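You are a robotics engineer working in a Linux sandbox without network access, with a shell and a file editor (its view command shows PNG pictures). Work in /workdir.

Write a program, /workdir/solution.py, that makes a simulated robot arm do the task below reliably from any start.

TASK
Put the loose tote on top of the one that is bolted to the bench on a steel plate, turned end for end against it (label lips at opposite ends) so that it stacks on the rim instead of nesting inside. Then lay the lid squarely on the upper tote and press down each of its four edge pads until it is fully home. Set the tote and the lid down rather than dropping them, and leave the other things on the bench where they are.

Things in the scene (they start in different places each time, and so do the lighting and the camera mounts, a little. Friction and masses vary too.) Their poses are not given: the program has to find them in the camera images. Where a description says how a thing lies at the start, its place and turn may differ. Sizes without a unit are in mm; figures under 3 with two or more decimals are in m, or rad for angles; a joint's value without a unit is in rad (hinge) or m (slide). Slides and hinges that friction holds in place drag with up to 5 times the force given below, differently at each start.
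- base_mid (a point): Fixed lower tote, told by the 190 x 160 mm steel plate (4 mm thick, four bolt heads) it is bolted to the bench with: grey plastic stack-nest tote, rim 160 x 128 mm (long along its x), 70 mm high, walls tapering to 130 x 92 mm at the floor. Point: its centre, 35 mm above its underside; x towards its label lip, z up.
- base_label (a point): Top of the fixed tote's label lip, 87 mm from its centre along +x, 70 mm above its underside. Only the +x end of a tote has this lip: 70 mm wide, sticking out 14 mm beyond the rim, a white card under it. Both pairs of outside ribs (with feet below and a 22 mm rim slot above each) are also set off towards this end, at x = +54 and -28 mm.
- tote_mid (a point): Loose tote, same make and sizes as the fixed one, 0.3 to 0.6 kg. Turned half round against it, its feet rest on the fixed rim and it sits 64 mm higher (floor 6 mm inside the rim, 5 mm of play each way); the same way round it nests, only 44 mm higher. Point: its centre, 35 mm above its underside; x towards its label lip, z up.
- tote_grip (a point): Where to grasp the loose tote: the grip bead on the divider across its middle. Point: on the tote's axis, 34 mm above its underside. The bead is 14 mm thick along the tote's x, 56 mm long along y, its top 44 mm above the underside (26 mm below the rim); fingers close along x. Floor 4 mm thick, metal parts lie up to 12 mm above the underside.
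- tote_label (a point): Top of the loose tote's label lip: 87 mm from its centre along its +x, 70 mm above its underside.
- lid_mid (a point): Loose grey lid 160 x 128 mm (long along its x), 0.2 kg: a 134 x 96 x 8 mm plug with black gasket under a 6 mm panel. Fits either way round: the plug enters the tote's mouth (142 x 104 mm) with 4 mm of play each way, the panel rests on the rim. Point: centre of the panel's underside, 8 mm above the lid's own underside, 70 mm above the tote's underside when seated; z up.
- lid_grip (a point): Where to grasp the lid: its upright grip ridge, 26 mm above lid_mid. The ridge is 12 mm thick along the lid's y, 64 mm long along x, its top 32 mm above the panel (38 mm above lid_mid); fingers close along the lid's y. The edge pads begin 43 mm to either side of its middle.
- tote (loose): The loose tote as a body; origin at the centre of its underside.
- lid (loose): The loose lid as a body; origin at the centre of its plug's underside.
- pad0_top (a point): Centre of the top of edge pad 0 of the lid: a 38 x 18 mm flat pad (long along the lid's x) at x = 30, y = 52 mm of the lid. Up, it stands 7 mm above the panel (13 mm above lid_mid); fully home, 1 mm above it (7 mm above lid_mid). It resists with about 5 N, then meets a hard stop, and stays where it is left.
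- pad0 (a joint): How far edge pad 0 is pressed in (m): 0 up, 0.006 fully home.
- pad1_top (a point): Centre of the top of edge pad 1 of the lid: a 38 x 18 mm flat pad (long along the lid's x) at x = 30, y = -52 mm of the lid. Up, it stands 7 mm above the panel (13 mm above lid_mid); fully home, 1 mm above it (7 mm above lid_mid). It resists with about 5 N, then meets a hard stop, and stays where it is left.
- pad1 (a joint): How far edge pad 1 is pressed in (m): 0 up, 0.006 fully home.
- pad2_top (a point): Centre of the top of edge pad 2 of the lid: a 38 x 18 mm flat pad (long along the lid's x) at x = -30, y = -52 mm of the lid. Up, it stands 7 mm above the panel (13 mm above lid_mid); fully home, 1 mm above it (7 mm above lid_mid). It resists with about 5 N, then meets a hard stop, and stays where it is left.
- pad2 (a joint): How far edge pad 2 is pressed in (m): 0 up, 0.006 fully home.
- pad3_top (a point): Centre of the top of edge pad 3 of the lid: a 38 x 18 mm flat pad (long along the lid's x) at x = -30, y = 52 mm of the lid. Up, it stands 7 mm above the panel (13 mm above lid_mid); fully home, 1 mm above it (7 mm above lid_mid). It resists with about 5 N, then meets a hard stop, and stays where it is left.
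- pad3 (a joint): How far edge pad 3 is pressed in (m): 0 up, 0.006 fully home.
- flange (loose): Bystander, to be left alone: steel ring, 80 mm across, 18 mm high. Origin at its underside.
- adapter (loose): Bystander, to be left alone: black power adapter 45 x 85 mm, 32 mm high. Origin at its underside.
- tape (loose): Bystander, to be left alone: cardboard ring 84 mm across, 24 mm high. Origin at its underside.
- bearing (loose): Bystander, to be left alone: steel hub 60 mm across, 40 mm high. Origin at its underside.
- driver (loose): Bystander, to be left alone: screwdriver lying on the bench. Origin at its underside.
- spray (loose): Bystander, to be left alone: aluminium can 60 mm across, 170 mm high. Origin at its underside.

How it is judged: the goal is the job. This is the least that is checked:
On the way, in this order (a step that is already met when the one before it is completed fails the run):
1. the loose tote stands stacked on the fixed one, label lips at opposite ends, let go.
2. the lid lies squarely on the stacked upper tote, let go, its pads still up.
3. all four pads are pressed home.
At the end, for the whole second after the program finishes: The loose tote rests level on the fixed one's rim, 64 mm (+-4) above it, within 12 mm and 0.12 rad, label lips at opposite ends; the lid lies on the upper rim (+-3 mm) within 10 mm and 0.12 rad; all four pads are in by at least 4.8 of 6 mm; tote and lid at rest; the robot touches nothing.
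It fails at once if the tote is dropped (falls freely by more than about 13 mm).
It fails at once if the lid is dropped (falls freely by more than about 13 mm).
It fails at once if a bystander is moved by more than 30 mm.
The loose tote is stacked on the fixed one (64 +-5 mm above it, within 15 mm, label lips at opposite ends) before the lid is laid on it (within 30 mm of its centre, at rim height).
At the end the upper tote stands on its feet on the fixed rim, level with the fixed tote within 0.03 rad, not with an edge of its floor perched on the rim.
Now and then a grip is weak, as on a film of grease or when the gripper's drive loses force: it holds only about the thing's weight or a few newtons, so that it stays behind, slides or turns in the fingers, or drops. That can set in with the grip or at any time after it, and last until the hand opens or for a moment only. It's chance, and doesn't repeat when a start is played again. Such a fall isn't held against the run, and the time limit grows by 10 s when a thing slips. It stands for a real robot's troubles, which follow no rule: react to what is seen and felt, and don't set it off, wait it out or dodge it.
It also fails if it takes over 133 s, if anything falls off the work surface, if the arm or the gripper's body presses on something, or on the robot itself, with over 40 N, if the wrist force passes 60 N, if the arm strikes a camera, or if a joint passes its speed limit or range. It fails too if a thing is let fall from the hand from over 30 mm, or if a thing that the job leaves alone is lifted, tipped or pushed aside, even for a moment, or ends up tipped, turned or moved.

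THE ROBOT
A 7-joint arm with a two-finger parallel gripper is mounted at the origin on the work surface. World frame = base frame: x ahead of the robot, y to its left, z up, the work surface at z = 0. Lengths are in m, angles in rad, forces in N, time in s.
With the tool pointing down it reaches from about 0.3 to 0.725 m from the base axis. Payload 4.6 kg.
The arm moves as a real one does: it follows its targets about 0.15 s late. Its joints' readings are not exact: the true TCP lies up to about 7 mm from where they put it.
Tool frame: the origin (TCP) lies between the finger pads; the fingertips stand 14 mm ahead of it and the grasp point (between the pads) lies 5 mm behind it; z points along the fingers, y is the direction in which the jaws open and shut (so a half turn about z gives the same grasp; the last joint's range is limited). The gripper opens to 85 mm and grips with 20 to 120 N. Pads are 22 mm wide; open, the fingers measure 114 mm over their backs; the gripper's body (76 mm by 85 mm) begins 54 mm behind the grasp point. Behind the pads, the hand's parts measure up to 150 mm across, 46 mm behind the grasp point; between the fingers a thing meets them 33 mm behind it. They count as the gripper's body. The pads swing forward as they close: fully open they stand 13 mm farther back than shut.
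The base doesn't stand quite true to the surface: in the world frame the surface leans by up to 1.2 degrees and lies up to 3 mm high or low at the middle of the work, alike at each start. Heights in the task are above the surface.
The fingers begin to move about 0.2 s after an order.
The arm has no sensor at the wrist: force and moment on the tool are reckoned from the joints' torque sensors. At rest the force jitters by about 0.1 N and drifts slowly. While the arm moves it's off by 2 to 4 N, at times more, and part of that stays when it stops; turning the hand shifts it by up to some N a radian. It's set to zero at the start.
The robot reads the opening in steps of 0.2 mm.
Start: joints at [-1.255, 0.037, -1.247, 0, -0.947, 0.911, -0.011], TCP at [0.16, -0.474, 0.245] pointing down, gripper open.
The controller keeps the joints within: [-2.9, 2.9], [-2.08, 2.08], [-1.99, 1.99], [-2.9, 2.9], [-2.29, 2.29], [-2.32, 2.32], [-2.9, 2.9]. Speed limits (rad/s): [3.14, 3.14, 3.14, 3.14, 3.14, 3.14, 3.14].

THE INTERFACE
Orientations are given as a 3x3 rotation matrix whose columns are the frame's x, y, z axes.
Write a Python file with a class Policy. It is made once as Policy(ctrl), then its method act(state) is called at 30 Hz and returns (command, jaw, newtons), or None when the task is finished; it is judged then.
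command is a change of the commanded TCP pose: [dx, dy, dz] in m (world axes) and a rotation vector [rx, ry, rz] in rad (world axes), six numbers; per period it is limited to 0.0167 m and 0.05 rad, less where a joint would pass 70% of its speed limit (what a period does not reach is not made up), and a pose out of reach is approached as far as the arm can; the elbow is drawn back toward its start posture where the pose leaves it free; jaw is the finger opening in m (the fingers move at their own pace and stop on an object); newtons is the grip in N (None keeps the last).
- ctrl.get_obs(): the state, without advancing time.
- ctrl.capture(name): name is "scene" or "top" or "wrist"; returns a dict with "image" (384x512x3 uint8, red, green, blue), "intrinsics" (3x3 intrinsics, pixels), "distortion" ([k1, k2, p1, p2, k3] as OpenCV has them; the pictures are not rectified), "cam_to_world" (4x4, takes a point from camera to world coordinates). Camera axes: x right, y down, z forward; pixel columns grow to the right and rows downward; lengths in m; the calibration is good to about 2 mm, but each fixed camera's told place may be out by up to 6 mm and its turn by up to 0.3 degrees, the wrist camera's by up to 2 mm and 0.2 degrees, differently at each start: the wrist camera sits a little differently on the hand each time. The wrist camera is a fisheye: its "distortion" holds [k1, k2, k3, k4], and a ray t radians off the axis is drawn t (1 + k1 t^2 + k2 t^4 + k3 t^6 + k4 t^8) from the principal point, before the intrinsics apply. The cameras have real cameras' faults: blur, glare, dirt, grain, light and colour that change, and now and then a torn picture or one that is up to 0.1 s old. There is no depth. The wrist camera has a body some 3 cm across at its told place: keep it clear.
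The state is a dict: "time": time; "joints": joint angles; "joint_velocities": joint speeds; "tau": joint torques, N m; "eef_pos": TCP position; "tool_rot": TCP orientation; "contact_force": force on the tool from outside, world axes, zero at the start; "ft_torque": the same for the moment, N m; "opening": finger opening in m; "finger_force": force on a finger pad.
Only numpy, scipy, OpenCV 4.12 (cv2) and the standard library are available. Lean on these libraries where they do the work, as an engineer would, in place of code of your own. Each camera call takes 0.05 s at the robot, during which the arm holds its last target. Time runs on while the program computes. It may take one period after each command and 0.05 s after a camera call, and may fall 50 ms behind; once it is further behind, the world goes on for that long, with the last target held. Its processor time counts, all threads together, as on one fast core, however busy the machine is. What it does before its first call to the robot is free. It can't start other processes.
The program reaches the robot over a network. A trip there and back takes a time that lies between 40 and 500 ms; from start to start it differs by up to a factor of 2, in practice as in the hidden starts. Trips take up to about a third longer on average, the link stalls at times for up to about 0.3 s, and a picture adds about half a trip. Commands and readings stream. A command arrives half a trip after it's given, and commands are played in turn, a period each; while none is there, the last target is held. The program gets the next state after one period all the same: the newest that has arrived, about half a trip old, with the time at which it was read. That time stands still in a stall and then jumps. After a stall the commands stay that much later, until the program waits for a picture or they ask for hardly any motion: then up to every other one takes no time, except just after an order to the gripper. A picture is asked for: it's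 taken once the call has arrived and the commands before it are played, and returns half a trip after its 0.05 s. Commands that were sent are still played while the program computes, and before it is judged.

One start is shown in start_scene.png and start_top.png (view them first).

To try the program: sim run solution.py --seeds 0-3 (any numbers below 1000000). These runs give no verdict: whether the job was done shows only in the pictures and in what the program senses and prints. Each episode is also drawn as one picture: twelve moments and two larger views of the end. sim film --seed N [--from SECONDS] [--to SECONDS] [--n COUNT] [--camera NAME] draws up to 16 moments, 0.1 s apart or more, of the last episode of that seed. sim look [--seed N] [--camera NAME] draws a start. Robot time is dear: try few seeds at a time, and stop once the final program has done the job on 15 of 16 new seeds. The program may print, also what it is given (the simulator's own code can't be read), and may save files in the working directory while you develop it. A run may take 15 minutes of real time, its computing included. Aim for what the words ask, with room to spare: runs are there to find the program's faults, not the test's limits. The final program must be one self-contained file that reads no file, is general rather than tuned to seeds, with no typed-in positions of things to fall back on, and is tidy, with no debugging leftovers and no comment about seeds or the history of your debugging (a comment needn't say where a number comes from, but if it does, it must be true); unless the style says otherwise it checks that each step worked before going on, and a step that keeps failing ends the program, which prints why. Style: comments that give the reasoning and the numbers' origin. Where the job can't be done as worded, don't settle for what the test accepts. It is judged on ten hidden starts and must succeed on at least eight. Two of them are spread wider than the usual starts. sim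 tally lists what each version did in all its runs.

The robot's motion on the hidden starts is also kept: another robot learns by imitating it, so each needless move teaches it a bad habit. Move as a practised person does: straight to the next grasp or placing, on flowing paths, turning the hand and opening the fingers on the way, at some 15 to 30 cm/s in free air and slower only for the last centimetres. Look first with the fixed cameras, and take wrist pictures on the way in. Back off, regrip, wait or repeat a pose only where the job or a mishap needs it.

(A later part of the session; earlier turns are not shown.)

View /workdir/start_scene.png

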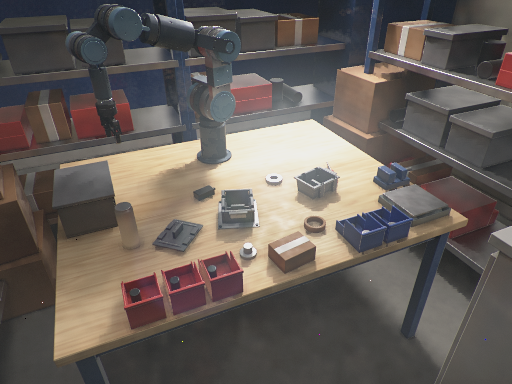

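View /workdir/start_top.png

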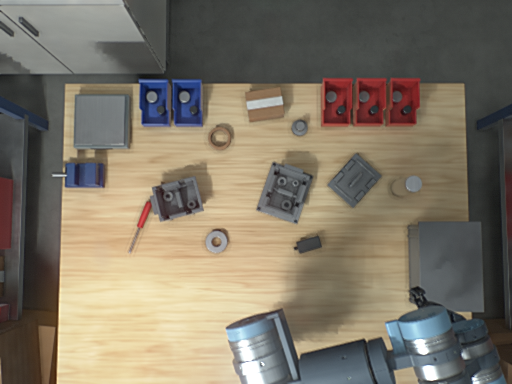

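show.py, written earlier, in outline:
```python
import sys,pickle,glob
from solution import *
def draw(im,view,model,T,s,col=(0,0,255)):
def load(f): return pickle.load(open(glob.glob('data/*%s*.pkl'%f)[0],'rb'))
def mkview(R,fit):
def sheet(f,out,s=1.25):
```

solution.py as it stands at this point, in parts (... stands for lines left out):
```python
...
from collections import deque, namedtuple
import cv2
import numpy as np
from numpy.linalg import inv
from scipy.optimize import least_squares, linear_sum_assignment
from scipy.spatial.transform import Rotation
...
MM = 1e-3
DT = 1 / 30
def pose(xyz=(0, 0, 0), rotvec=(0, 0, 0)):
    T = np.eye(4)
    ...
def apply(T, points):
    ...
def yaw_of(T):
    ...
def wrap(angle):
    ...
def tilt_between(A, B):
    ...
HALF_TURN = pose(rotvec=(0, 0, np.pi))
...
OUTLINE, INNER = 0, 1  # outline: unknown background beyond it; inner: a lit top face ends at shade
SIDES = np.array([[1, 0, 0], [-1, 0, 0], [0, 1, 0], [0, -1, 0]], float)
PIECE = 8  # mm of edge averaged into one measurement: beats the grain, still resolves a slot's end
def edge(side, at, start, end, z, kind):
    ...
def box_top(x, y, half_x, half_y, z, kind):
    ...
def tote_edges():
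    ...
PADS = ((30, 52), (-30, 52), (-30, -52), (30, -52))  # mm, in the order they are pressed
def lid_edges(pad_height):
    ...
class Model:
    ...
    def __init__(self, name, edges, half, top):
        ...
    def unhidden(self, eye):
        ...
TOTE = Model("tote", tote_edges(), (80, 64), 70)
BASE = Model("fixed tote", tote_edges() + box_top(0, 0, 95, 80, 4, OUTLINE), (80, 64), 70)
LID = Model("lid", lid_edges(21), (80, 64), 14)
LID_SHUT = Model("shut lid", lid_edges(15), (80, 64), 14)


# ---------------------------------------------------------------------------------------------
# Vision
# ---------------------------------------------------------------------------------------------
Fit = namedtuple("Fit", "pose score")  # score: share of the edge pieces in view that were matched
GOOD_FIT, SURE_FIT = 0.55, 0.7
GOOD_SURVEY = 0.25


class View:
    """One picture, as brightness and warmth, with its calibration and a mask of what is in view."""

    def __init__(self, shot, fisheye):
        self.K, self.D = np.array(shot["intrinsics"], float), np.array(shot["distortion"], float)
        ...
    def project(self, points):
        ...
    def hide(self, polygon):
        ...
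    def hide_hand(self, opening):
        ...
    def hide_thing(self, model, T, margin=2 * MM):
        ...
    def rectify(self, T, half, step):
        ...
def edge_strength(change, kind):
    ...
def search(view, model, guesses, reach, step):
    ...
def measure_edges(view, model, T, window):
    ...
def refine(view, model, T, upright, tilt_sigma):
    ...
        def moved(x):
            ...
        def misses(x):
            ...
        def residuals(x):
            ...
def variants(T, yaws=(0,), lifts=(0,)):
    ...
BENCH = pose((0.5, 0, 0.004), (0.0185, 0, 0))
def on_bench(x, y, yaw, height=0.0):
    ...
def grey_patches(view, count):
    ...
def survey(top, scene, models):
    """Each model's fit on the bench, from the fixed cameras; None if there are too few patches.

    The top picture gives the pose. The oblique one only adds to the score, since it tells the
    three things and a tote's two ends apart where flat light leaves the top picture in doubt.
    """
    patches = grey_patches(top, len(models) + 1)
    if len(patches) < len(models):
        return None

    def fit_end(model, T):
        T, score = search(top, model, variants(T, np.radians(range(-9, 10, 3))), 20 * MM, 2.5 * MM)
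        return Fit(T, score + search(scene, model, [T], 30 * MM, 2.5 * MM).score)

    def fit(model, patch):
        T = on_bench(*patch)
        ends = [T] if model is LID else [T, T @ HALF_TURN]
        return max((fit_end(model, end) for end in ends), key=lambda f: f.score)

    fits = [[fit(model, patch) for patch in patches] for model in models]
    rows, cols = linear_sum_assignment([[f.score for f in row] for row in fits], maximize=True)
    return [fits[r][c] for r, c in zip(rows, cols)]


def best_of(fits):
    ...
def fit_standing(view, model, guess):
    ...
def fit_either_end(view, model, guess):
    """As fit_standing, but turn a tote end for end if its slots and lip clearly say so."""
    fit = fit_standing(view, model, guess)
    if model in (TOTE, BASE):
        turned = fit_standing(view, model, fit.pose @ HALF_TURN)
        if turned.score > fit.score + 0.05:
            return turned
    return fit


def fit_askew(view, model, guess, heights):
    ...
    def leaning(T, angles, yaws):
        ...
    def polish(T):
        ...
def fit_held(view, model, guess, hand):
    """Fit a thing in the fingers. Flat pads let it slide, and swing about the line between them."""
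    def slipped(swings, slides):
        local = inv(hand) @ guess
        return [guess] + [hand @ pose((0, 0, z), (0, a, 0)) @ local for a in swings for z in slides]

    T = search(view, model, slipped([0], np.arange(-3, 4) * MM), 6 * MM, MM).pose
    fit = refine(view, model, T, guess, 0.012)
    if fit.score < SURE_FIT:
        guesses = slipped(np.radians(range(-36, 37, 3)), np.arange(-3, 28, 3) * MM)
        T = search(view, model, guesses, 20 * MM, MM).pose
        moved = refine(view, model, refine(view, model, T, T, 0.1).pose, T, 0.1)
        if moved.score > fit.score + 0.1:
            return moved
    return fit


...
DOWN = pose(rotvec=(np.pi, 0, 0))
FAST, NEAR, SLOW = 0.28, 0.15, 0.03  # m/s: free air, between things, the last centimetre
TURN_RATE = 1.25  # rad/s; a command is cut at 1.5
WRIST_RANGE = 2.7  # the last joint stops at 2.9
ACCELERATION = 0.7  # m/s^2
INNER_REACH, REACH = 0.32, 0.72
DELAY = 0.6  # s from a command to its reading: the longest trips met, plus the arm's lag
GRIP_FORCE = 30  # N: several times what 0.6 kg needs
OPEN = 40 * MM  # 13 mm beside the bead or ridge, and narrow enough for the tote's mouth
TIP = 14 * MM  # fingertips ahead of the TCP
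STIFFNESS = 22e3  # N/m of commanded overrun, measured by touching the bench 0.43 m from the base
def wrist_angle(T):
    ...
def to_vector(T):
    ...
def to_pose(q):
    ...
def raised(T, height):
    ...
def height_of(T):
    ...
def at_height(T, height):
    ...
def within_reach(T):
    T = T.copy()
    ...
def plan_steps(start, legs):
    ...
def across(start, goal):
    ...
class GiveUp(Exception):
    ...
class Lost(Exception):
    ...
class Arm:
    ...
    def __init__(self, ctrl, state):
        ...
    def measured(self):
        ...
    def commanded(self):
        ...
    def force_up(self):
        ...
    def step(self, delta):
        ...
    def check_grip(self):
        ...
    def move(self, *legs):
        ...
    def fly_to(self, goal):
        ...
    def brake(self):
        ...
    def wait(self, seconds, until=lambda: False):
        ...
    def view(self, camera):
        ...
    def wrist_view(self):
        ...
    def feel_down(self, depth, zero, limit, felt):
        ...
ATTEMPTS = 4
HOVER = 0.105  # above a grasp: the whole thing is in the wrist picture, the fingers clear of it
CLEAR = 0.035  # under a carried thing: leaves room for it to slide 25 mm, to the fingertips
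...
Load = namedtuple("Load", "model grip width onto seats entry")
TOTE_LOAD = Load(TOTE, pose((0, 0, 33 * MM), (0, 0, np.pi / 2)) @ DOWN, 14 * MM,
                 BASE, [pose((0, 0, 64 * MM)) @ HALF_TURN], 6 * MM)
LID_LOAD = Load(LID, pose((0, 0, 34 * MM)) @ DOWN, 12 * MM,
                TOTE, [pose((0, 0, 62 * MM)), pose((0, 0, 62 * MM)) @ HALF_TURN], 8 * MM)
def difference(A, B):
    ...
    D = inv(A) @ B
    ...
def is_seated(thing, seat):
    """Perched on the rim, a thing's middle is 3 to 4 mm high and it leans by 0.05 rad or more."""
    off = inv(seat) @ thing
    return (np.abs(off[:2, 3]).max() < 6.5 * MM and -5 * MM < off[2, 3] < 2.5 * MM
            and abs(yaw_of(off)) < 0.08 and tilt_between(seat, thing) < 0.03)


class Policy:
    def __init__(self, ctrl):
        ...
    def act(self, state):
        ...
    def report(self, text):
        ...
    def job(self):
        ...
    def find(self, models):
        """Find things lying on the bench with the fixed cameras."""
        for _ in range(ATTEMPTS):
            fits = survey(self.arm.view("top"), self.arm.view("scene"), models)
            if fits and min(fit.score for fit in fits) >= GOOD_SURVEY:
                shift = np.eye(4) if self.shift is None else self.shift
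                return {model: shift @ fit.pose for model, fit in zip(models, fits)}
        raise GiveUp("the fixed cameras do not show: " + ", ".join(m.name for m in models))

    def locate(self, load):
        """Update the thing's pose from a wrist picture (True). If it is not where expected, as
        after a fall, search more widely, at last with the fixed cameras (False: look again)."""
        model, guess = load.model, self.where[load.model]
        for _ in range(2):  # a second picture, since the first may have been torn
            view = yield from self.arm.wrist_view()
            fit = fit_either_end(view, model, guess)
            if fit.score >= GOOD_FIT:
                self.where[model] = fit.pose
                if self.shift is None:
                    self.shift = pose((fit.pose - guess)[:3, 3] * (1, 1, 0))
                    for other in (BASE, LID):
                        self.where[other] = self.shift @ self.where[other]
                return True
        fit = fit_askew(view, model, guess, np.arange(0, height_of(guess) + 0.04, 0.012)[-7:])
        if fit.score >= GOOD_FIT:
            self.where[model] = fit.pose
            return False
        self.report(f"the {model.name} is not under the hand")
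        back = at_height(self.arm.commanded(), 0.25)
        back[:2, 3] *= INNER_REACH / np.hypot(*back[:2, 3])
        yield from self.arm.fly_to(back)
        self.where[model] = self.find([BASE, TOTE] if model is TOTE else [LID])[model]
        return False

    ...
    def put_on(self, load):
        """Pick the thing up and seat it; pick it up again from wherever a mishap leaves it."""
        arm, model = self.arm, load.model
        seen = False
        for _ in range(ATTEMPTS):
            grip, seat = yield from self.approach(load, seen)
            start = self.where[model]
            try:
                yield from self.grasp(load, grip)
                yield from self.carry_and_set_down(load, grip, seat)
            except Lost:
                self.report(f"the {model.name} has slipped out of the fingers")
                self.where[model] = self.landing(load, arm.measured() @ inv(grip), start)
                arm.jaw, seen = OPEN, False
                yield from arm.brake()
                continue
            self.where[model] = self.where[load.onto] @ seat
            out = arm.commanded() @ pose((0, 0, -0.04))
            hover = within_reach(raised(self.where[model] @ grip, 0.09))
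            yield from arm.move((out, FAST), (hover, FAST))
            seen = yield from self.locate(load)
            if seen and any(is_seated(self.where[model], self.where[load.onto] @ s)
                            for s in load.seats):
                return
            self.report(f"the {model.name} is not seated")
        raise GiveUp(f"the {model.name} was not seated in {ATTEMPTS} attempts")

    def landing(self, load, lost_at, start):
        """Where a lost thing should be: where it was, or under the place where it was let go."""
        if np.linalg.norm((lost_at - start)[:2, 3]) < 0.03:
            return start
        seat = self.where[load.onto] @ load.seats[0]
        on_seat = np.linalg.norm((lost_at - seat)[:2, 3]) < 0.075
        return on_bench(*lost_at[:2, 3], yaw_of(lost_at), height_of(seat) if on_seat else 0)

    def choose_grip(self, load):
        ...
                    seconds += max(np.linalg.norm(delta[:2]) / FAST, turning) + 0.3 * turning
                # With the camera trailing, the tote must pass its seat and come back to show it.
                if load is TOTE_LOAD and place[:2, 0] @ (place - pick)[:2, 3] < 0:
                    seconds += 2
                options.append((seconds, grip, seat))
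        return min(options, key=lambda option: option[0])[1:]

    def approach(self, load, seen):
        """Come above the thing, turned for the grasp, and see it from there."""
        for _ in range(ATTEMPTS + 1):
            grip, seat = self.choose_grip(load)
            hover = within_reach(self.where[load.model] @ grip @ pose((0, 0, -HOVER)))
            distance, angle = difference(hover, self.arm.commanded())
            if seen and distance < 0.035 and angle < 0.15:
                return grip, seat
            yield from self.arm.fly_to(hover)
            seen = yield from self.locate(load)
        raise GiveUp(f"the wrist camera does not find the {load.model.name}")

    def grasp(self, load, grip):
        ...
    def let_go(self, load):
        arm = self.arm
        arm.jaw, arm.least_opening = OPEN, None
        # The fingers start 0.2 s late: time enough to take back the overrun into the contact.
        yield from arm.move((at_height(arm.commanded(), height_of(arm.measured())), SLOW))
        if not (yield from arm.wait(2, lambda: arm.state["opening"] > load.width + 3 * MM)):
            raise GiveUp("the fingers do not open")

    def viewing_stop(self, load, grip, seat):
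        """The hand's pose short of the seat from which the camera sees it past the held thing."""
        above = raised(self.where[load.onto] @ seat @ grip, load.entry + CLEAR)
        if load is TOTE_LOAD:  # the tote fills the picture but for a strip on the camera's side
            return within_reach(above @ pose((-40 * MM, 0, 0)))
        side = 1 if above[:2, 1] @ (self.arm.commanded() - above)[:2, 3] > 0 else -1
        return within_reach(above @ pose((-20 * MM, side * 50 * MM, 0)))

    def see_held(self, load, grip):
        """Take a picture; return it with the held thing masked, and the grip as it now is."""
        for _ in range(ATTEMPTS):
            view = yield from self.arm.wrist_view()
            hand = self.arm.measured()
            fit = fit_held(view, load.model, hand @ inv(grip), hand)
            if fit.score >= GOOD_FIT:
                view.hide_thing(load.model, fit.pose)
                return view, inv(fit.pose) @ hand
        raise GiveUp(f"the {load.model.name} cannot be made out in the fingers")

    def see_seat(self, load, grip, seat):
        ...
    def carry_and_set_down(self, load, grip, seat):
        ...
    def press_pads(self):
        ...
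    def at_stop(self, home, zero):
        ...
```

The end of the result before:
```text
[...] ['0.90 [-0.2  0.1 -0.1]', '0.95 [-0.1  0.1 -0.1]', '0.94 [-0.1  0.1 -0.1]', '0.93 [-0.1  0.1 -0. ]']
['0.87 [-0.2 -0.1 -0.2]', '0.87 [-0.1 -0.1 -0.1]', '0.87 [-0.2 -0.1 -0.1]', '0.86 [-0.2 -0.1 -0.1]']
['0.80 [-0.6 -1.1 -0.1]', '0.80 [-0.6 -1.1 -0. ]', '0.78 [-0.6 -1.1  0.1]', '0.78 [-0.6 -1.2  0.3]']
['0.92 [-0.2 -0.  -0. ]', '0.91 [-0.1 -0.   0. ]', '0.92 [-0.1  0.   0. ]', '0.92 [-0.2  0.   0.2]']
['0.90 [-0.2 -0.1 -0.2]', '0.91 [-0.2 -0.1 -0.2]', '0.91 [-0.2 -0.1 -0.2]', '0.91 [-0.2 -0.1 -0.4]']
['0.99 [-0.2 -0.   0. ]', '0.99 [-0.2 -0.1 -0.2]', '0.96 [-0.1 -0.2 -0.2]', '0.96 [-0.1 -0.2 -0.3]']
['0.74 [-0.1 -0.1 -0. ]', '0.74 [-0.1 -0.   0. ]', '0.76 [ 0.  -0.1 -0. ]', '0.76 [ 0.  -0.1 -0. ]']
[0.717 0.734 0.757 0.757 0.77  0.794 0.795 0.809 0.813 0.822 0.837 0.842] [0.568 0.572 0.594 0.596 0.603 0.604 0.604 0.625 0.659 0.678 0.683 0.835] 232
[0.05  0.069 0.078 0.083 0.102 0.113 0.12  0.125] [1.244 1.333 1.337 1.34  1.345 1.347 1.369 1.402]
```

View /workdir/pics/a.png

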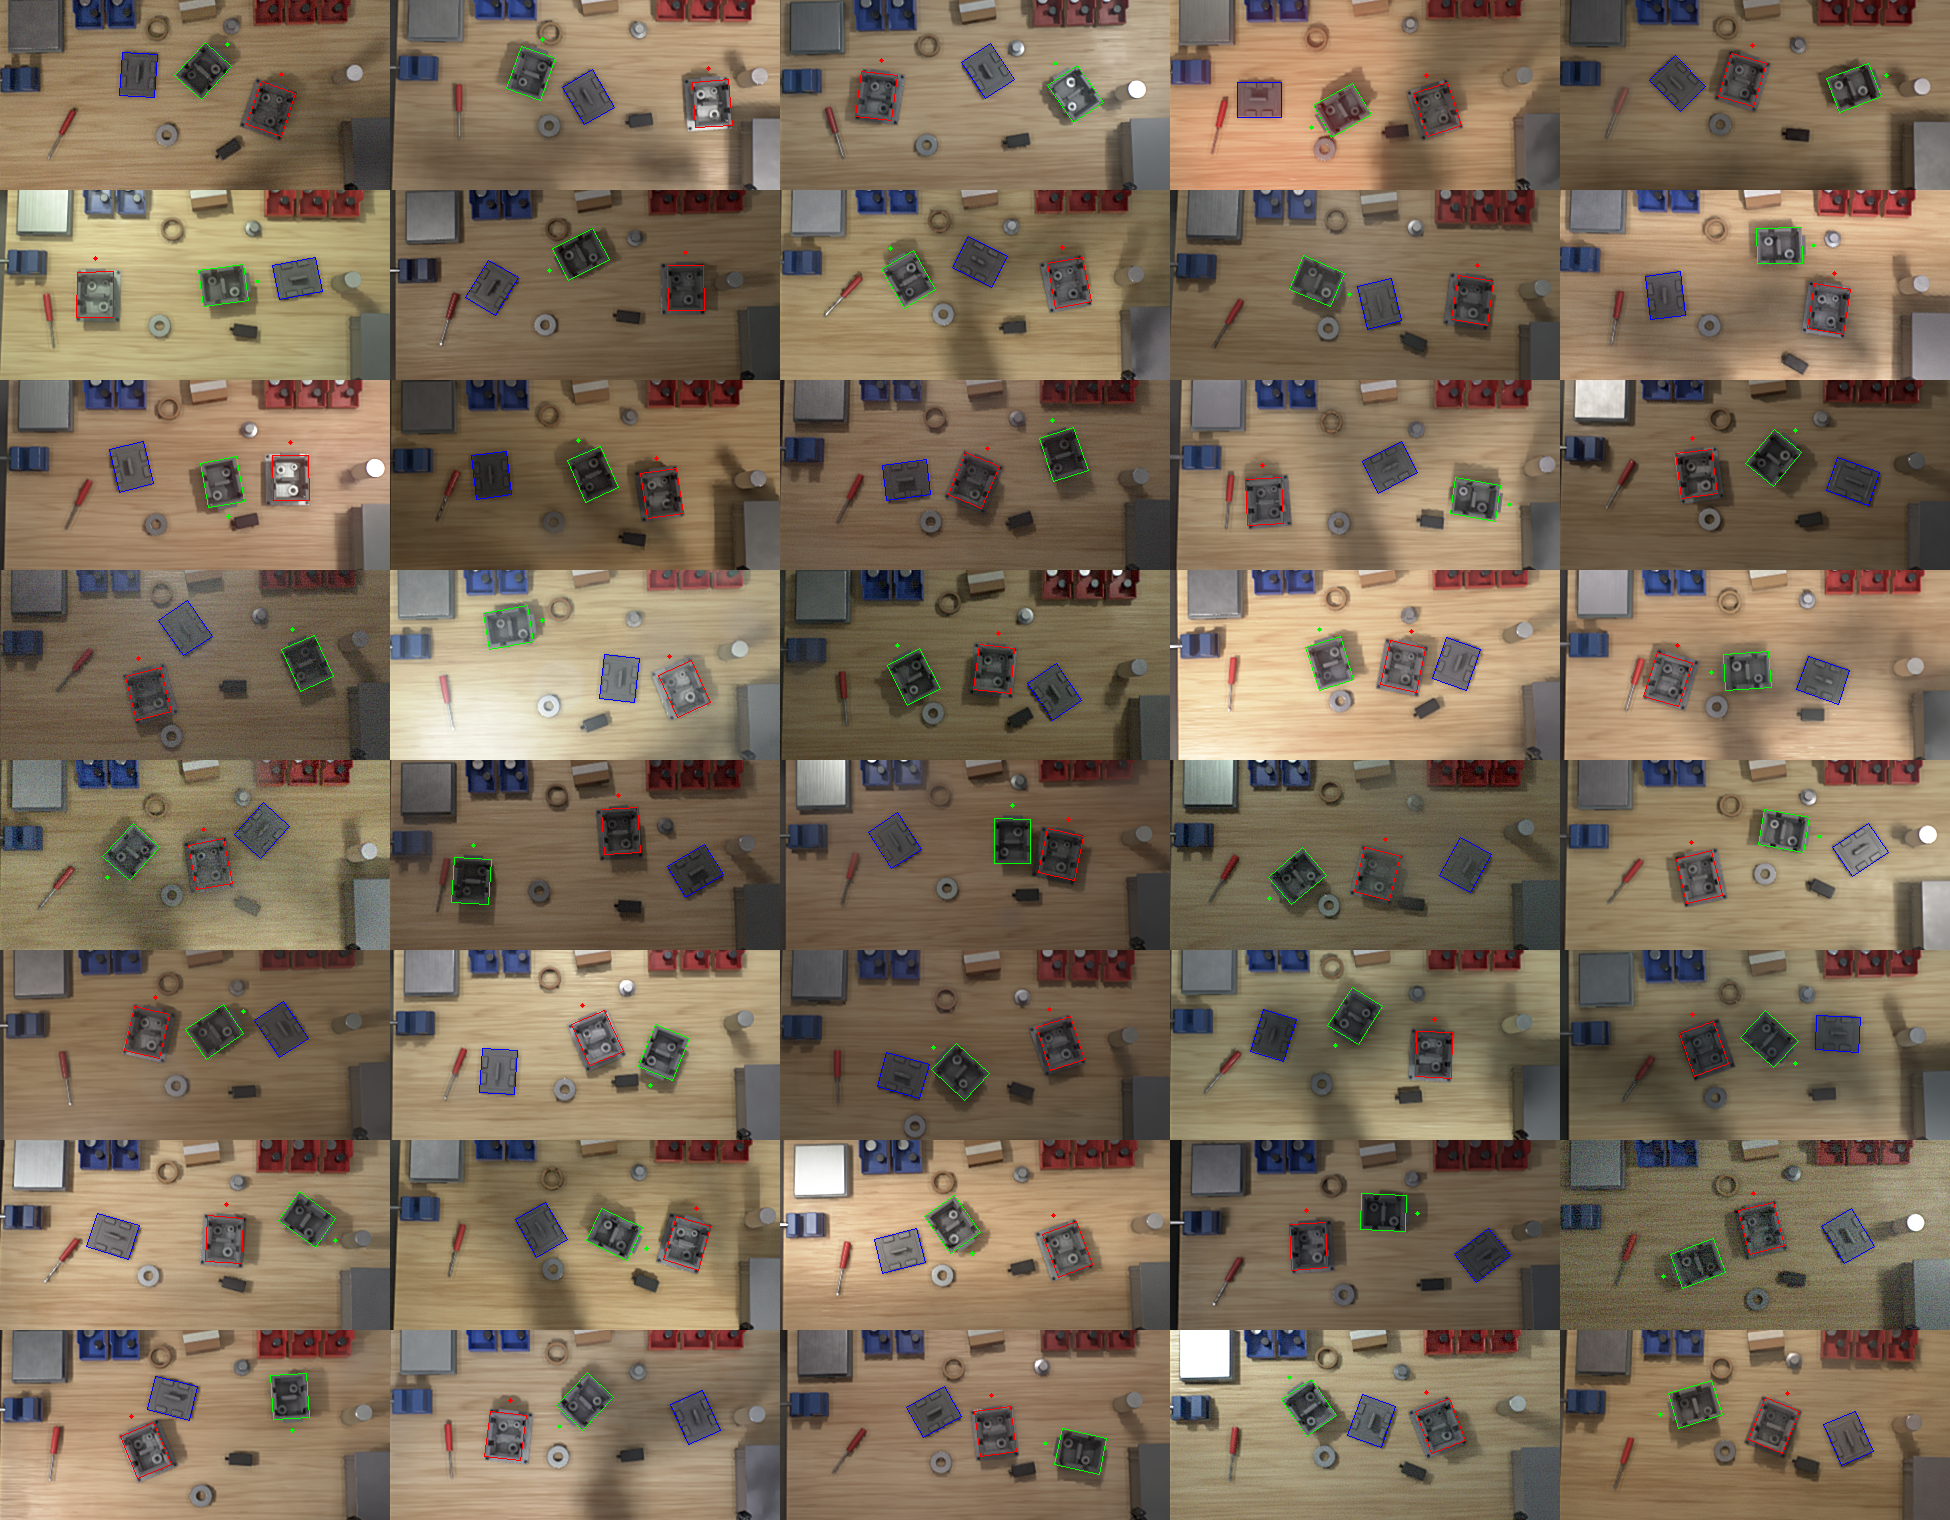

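```bash
cd /workdir; python3 - <<'E'
s=open('part1.py').read()
s=s.replace('''GOOD_FIT, SURE_FIT = 0.55, 0.7
GOOD_SURVEY = 0.25
''','''# On recorded wrist pictures right fits scored above 0.7, and nearly all wrong ones below 0.6.
GOOD_FIT, SURE_FIT = 0.6, 0.8
GOOD_SURVEY = 0.2  # votes of both fixed cameras; the things got 0.35 to 0.6 in recorded pictures
''').replace("len(models) + 1","4")
open('part1.py','w').write(s)
s=open('part2.py').read()
s=s.replace('''        turned = fit_standing(view, model, fit.pose @ HALF_TURN)
        if turned.score > fit.score + 0.05:
            return turned
''','''        kept, turned = (search(view, model, [T], 2 * MM, MM).score
                        for T in (fit.pose, fit.pose @ HALF_TURN))
        if turned > 1.15 * kept:  # the right end got 1.24 times the votes or more when measured
            return fit_standing(view, model, fit.pose @ HALF_TURN)
''')
s=s.replace("    if fit.score < SURE_FIT:\n        guesses = slipped","    if fit.score < 0.72:\n        guesses = slipped")
a=s.index('    def locate');b=s.index('    def landing')
s=s[:a]+'''    def locate(self, model, fallen):
        """Update the thing's pose from a wrist picture (True). If it is not where expected, search
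        more widely, in the end with the fixed cameras (False: go there and look again)."""
        guess = self.where[model]
        for _ in range(1 if fallen else 2):  # a second picture, since the first may have been torn
            view = yield from self.arm.wrist_view()
            fit = fit_either_end(view, model, guess)
            if fit.score >= GOOD_FIT:
                break
        if fit.score < (SURE_FIT if fallen else GOOD_FIT):
            wide = fit_askew(view, model, guess, np.arange(0, height_of(guess) + 0.05, 0.012)[-7:])
            if wide.score >= max(GOOD_FIT, fit.score + 0.05):
                self.where[model] = wide.pose
                return False
        if fit.score >= GOOD_FIT:
            self.where[model] = fit.pose
            if self.shift is None:
                self.shift = pose((fit.pose - guess)[:3, 3] * (1, 1, 0))
                for other in (BASE, LID):
                    self.where[other] = self.shift @ self.where[other]
            return True
        self.report(f"the {model.name} is not under the hand")
        back = at_height(self.arm.commanded(), 0.25)
        back[:2, 3] *= INNER_REACH / np.hypot(*back[:2, 3])
        yield from self.arm.fly_to(back)
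        self.where[model] = self.find([BASE, TOTE] if model is TOTE else [LID])[model]
        return False

    # -- moving a thing -------------------------------------------------------------------------
    def put_on(self, load):
        """Pick the thing up and seat it; pick it up again from wherever a mishap leaves it."""
        arm, model = self.arm, load.model
        seen = fallen = False
        grasps = looks = 0
        while not (seen and any(is_seated(self.where[model], self.where[load.onto] @ seat)
                                for seat in load.seats)):
            if grasps == ATTEMPTS + 1:
                raise GiveUp(f"the {model.name} is not seated after {grasps} grasps")
            if looks == ATTEMPTS + 1:
                raise GiveUp(f"the wrist camera does not find the {model.name}")
            grip, seat = self.choose_grip(load)
            hover = self.hover_pose(load, grip)
            distance, angle = difference(hover, arm.commanded())
            if not seen or distance > 0.035 or angle > 0.15:
                yield from arm.fly_to(hover)
                seen = yield from self.locate(model, fallen)
                fallen, looks = False, looks + 1
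                continue
            grasps, looks = grasps + 1, 0
            try:
                yield from self.grasp(load, grip)
                yield from self.carry_and_set_down(load, grip, seat)
            except Lost:
                self.report(f"the {model.name} has slipped out of the fingers")
                self.where[model] = self.landing(load, arm.measured() @ inv(grip))
                arm.jaw, seen, fallen = OPEN, False, True
                yield from arm.brake()
                continue
            self.where[model] = self.where[load.onto] @ seat
            yield from arm.move((raised(arm.commanded(), 0.045), FAST),
                                (within_reach(raised(self.where[model] @ grip, 0.09)), FAST))
            seen = yield from self.locate(model, fallen)

    def hover_pose(self, load, grip):
        """Above the grasp; near the seat also above that, as a fallen thing's place is a guess."""
        hover = self.where[load.model] @ grip @ pose((0, 0, -HOVER))
        onto = self.where[load.onto]
        if np.linalg.norm((hover - onto)[:2, 3]) < 0.16:
            hover = at_height(hover, max(height_of(hover), height_of(onto) + load.onto.top + 0.04))
        return within_reach(hover)

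'''+s[b:]
s=s.replace('''    def landing(self, load, lost_at, start):
        """Where a lost thing should be: where it was, or under the place where it was let go."""
''','''    def landing(self, load, lost_at):
        """Where a lost thing should be: where it was, or under the place where it was lost."""
        start = self.where[load.model]
''')
a=s.index('    def approach');b=s.index('    def grasp')
s=s[:a]+s[b:]
a=s.index('    def viewing_stop');b=s.index('    def see_held')
s=s[:a]+'''    def viewing_stop(self, load, grip, seat, farther):
        """The hand's pose short of the seat, from which the camera sees it past the held thing.

        The offset is small, so that the thing stays over the plate, away from tall neighbours,
        and would fall on the rim rather than off it.
        """
        above = raised(self.where[load.onto] @ seat @ grip, load.entry + CLEAR)
        if load is TOTE_LOAD:  # the tote fills the picture but for a strip on the camera's side
            return within_reach(above @ pose((-30 * MM - farther, 0, 0)))
        side = 1 if above[:2, 1] @ (self.arm.commanded() - above)[:2, 3] > 0 else -1
        return within_reach(above @ pose((-20 * MM, side * (50 * MM + farther), 0)))

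'''+s[b:]
s=s.replace('''        for _ in range(ATTEMPTS):
            stop, start = self.viewing_stop(load, grip, seat), arm.commanded()
            lifted = at_height(start, max(height_of(start), height_of(stop)))
            yield from''','''        for attempt in range(ATTEMPTS):
            start, stop = arm.commanded(), self.viewing_stop(load, grip, seat, attempt * 8 * MM)
            # At first at least 60 mm up, which frees a thing that has fallen into the mouth.
            lifted = raised(start, max(height_of(stop) - height_of(start), 0 if attempt else 0.06))
            yield from''')
s=s.replace("-5 * MM < off[2, 3] < 2.5 * MM","-5 * MM < off[2, 3] < 2.2 * MM")
open('part2.py','w').write(s)
E
cat part1.py part2.py > solution.py; cat solution.py devtail.py > dev.py
cat > droptail.py <<'E'

# ---- development only: open the fingers for a moment once per thing, at a set distance from the seat
_st=Arm.step
_DROP={'tote':DT_,'lid':DL_}
_cur={}
_cs=Policy.carry_and_set_down
def _carry(s,load,grip,seat):
    _cur['n']=load.model.name;_cur['p']=s.where[load.onto][:2,3]
    yield from _cs(s,load,grip,seat)
    _cur.clear()
Policy.carry_and_set_down=_carry
_A=Policy.act
def _act(s,st):
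    r=_A(s,st)
    if r is not None and _cur.get('n') in _DROP and s.arm.least_opening and np.linalg.norm(s.arm.q[:2]-_cur['p'])<_DROP[_cur['n']]:
        del _DROP[_cur['n']];s.cnt=5;print('test drop',st['time'])
    if getattr(s,'cnt',0)>0 and r is not None:
        s.cnt-=1;return r[0],0.022,r[2]
    return r
Policy.act=_act
E
(cat dev.py; sed 's/DT_/0.034/;s/DL_/0.058/' droptail.py) > drop1.py; (cat dev.py; sed 's/DT_/0.17/;s/DL_/0.13/' droptail.py) > drop2.py
sim run drop1.py --seeds 106-106;  sim run drop2.py --seeds 109-109
```

```text
seed 106: ran (56.11 s, 0.82 s of it while the program computed)
  peaks (forces smoothed over 0.04 s; joint_speed as a share of its limit): {'wrist_N': 39.91, 'joint_speed': 0.44}
  printed:
    file r18863_16681
    test drop 9.5083
    11.0 s: the tote has slipped out of the fingers
    21.6 s: the lid has slipped out of the fingers
    test drop 28.6833
    29.9 s: the lid has slipped out of the fingers
    54.5 s: done: tote stacked, lid on, four pads home
    [stan tote 0.92 h1.5 d[ 4.6 -7.2  1.5]] [stan tote 0.54 h64.6 d[  1.3 -20.4   0.7]] [aske tote 0.89 h64.8 d[  1.  -31.9   1. ]] [stan tote 0.87 h64.9 d[-0.  -0.1  0.1]] [stan lid 0.98 h0.1 d[6.4 2.3 0.3]] [stan lid 1.00 h-0.0 d[ 0.3 -0.1 -0.2]] [stan lid 0.87 h133.2 d[-2.7 -3.4  6.3]] [held lid 0.91 h170.0 d[ 0.1 -0.1  0.6]] [stan tote 0.96 h65.5 d[-0.7 -0.2  0.6]] <38.5s feel True -2.3 F6> [stan lid 0.90 h125.9 d[-0.1  0.7 -1.6]] <44.5s feel True -2.5 F20> <47.1s feel True -0.4 F20> <50.1s feel True -0.0 F20> <52.5s feel True 0.3 F17> [stan shut lid 0.92 h125.3 d[ 0.9 -0.9 -0.5]]
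seed 106 drawn, picture: /workdir/pics/film_19_106.png
1 run
seed 109: ran (60.84 s, 9.07 s of it while the program computed)
  peaks (forces smoothed over 0.04 s; joint_speed as a share of its limit): {'wrist_N': 14.23, 'joint_speed': 0.36}
  printed:
    file r18923_18081
    test drop 8.15
    9.1 s: the tote has slipped out of the fingers
    10.8 s: the tote is not under the hand
    test drop 34.2417
    35.6 s: the lid has slipped out of the fingers
    41.1 s: the lid is not under the hand
    54.9 s: the lid is not under the hand
    59.2 s: stopped: the wrist camera does not find the lid
    [stan tote 0.84 h1.5 d[-13.7   9.3   1.5]] [stan tote 0.30 h1.2 d[-14.6 -11.9   1.2]] [aske tote 0.56 h4.3 d[78.2 52.4  4.3]] [stan tote 0.87 h0.1 d[1.  0.2 0.4]] [held tote 0.90 h105.8 d[ 1.  -0.1  0.4]] [stan fixed tote 0.96 h-0.0 d[-0.9 -1.   0.2]] <24.3s feel True -0.9 F7> [stan tote 0.91 h63.5 d[ 1.   1.  -0.4]] [stan lid 0.98 h-2.0 d[-4.   2.  -1.7]] [stan lid 0.45 h119.8 d[ 22.6 -21.8  -5.8]] [aske lid 0.68 h100.0 d[ 25.3 -42.8 -25.5]] [stan lid 0.49 h99.7 d[ 7.2  0.  -0.6]] [stan lid 0.55 h99.2 d[-0.7 -0.1 -0.8]] [aske lid 0.50 h74.4 d[  9.   31.2 -21.2]] [stan lid 0.47 h-7.9 d[ -1.4 -10.1  -7.6]] [stan lid 0.48 h-4.2 d[13.3 -9.5 -3.9]] [aske lid 0.60 h23.1 d[ -0.7 -17.   23.4]] [stan lid 0.48 h24.3 d[11.4 11.2  1.2]] [stan lid 0.46 h22.8 d[11.5 11.2 -0.3]] [aske lid 0.61 h14.6 d[-1.3  7.5 -8.6]] [stan lid 0.34 h0.5 d[ -1.2   5.  -14.2]] [stan lid 0.38 h14.9 d[0.1 8.8 1.1]] [aske lid 0.41 h42.3 d[-38.   37.7  48.1]]
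seed 109 drawn, picture: /workdir/pics/film_20_109.png
1 run
```

```bash
cd /workdir; python3 -c "
from show import *
sheet('18081','pics/a.png');sheet('16681','pics/b.png')"; sim film --seed 109 --from 34 --to 36.2 --n 12
```

View /workdir/pics/a.png

View /workdir/pics/film_20_109.png

```text
picture: /workdir/pics/part_1_109.png
```

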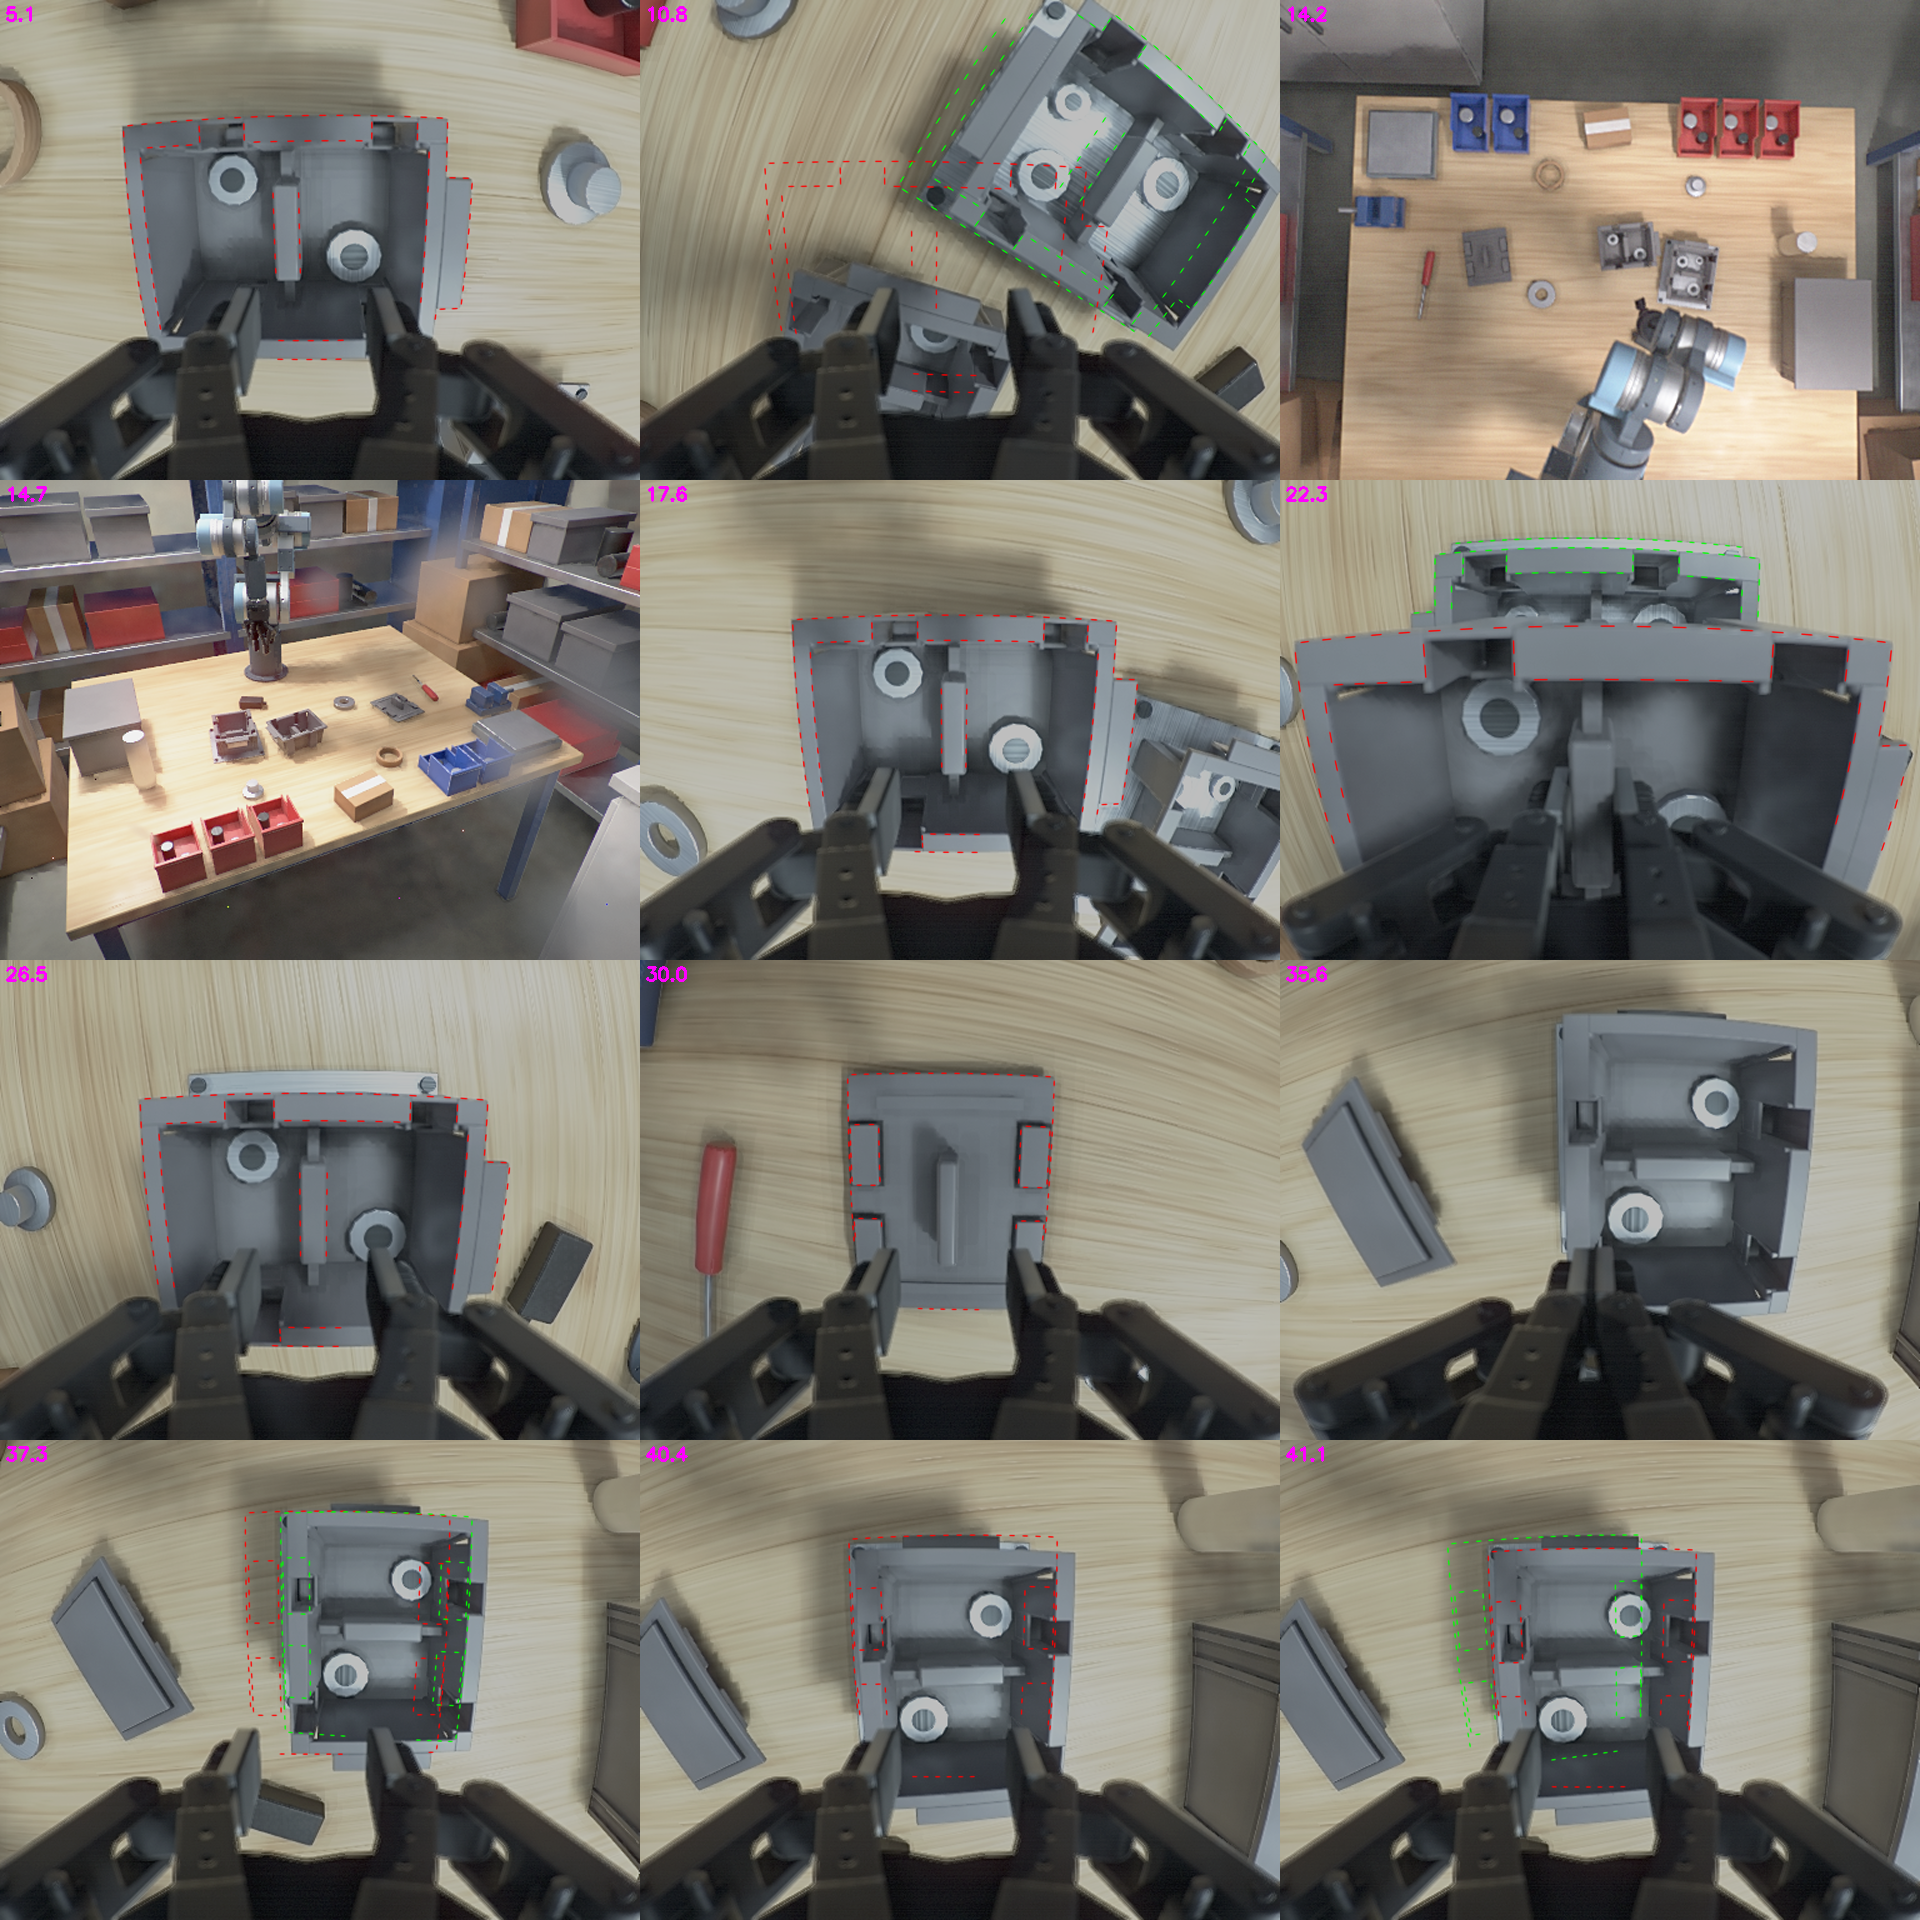

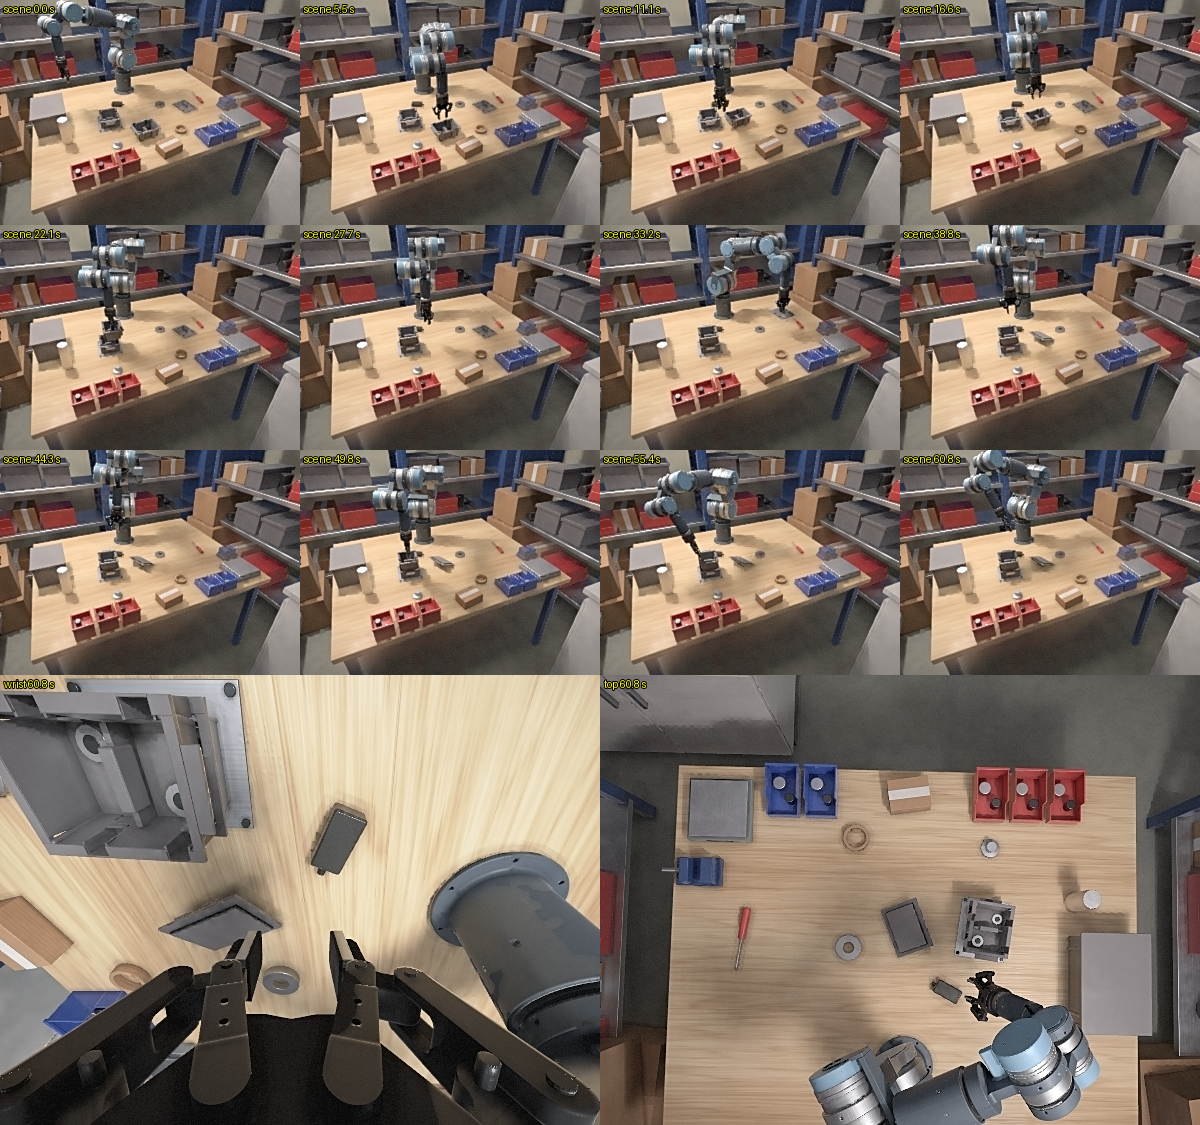

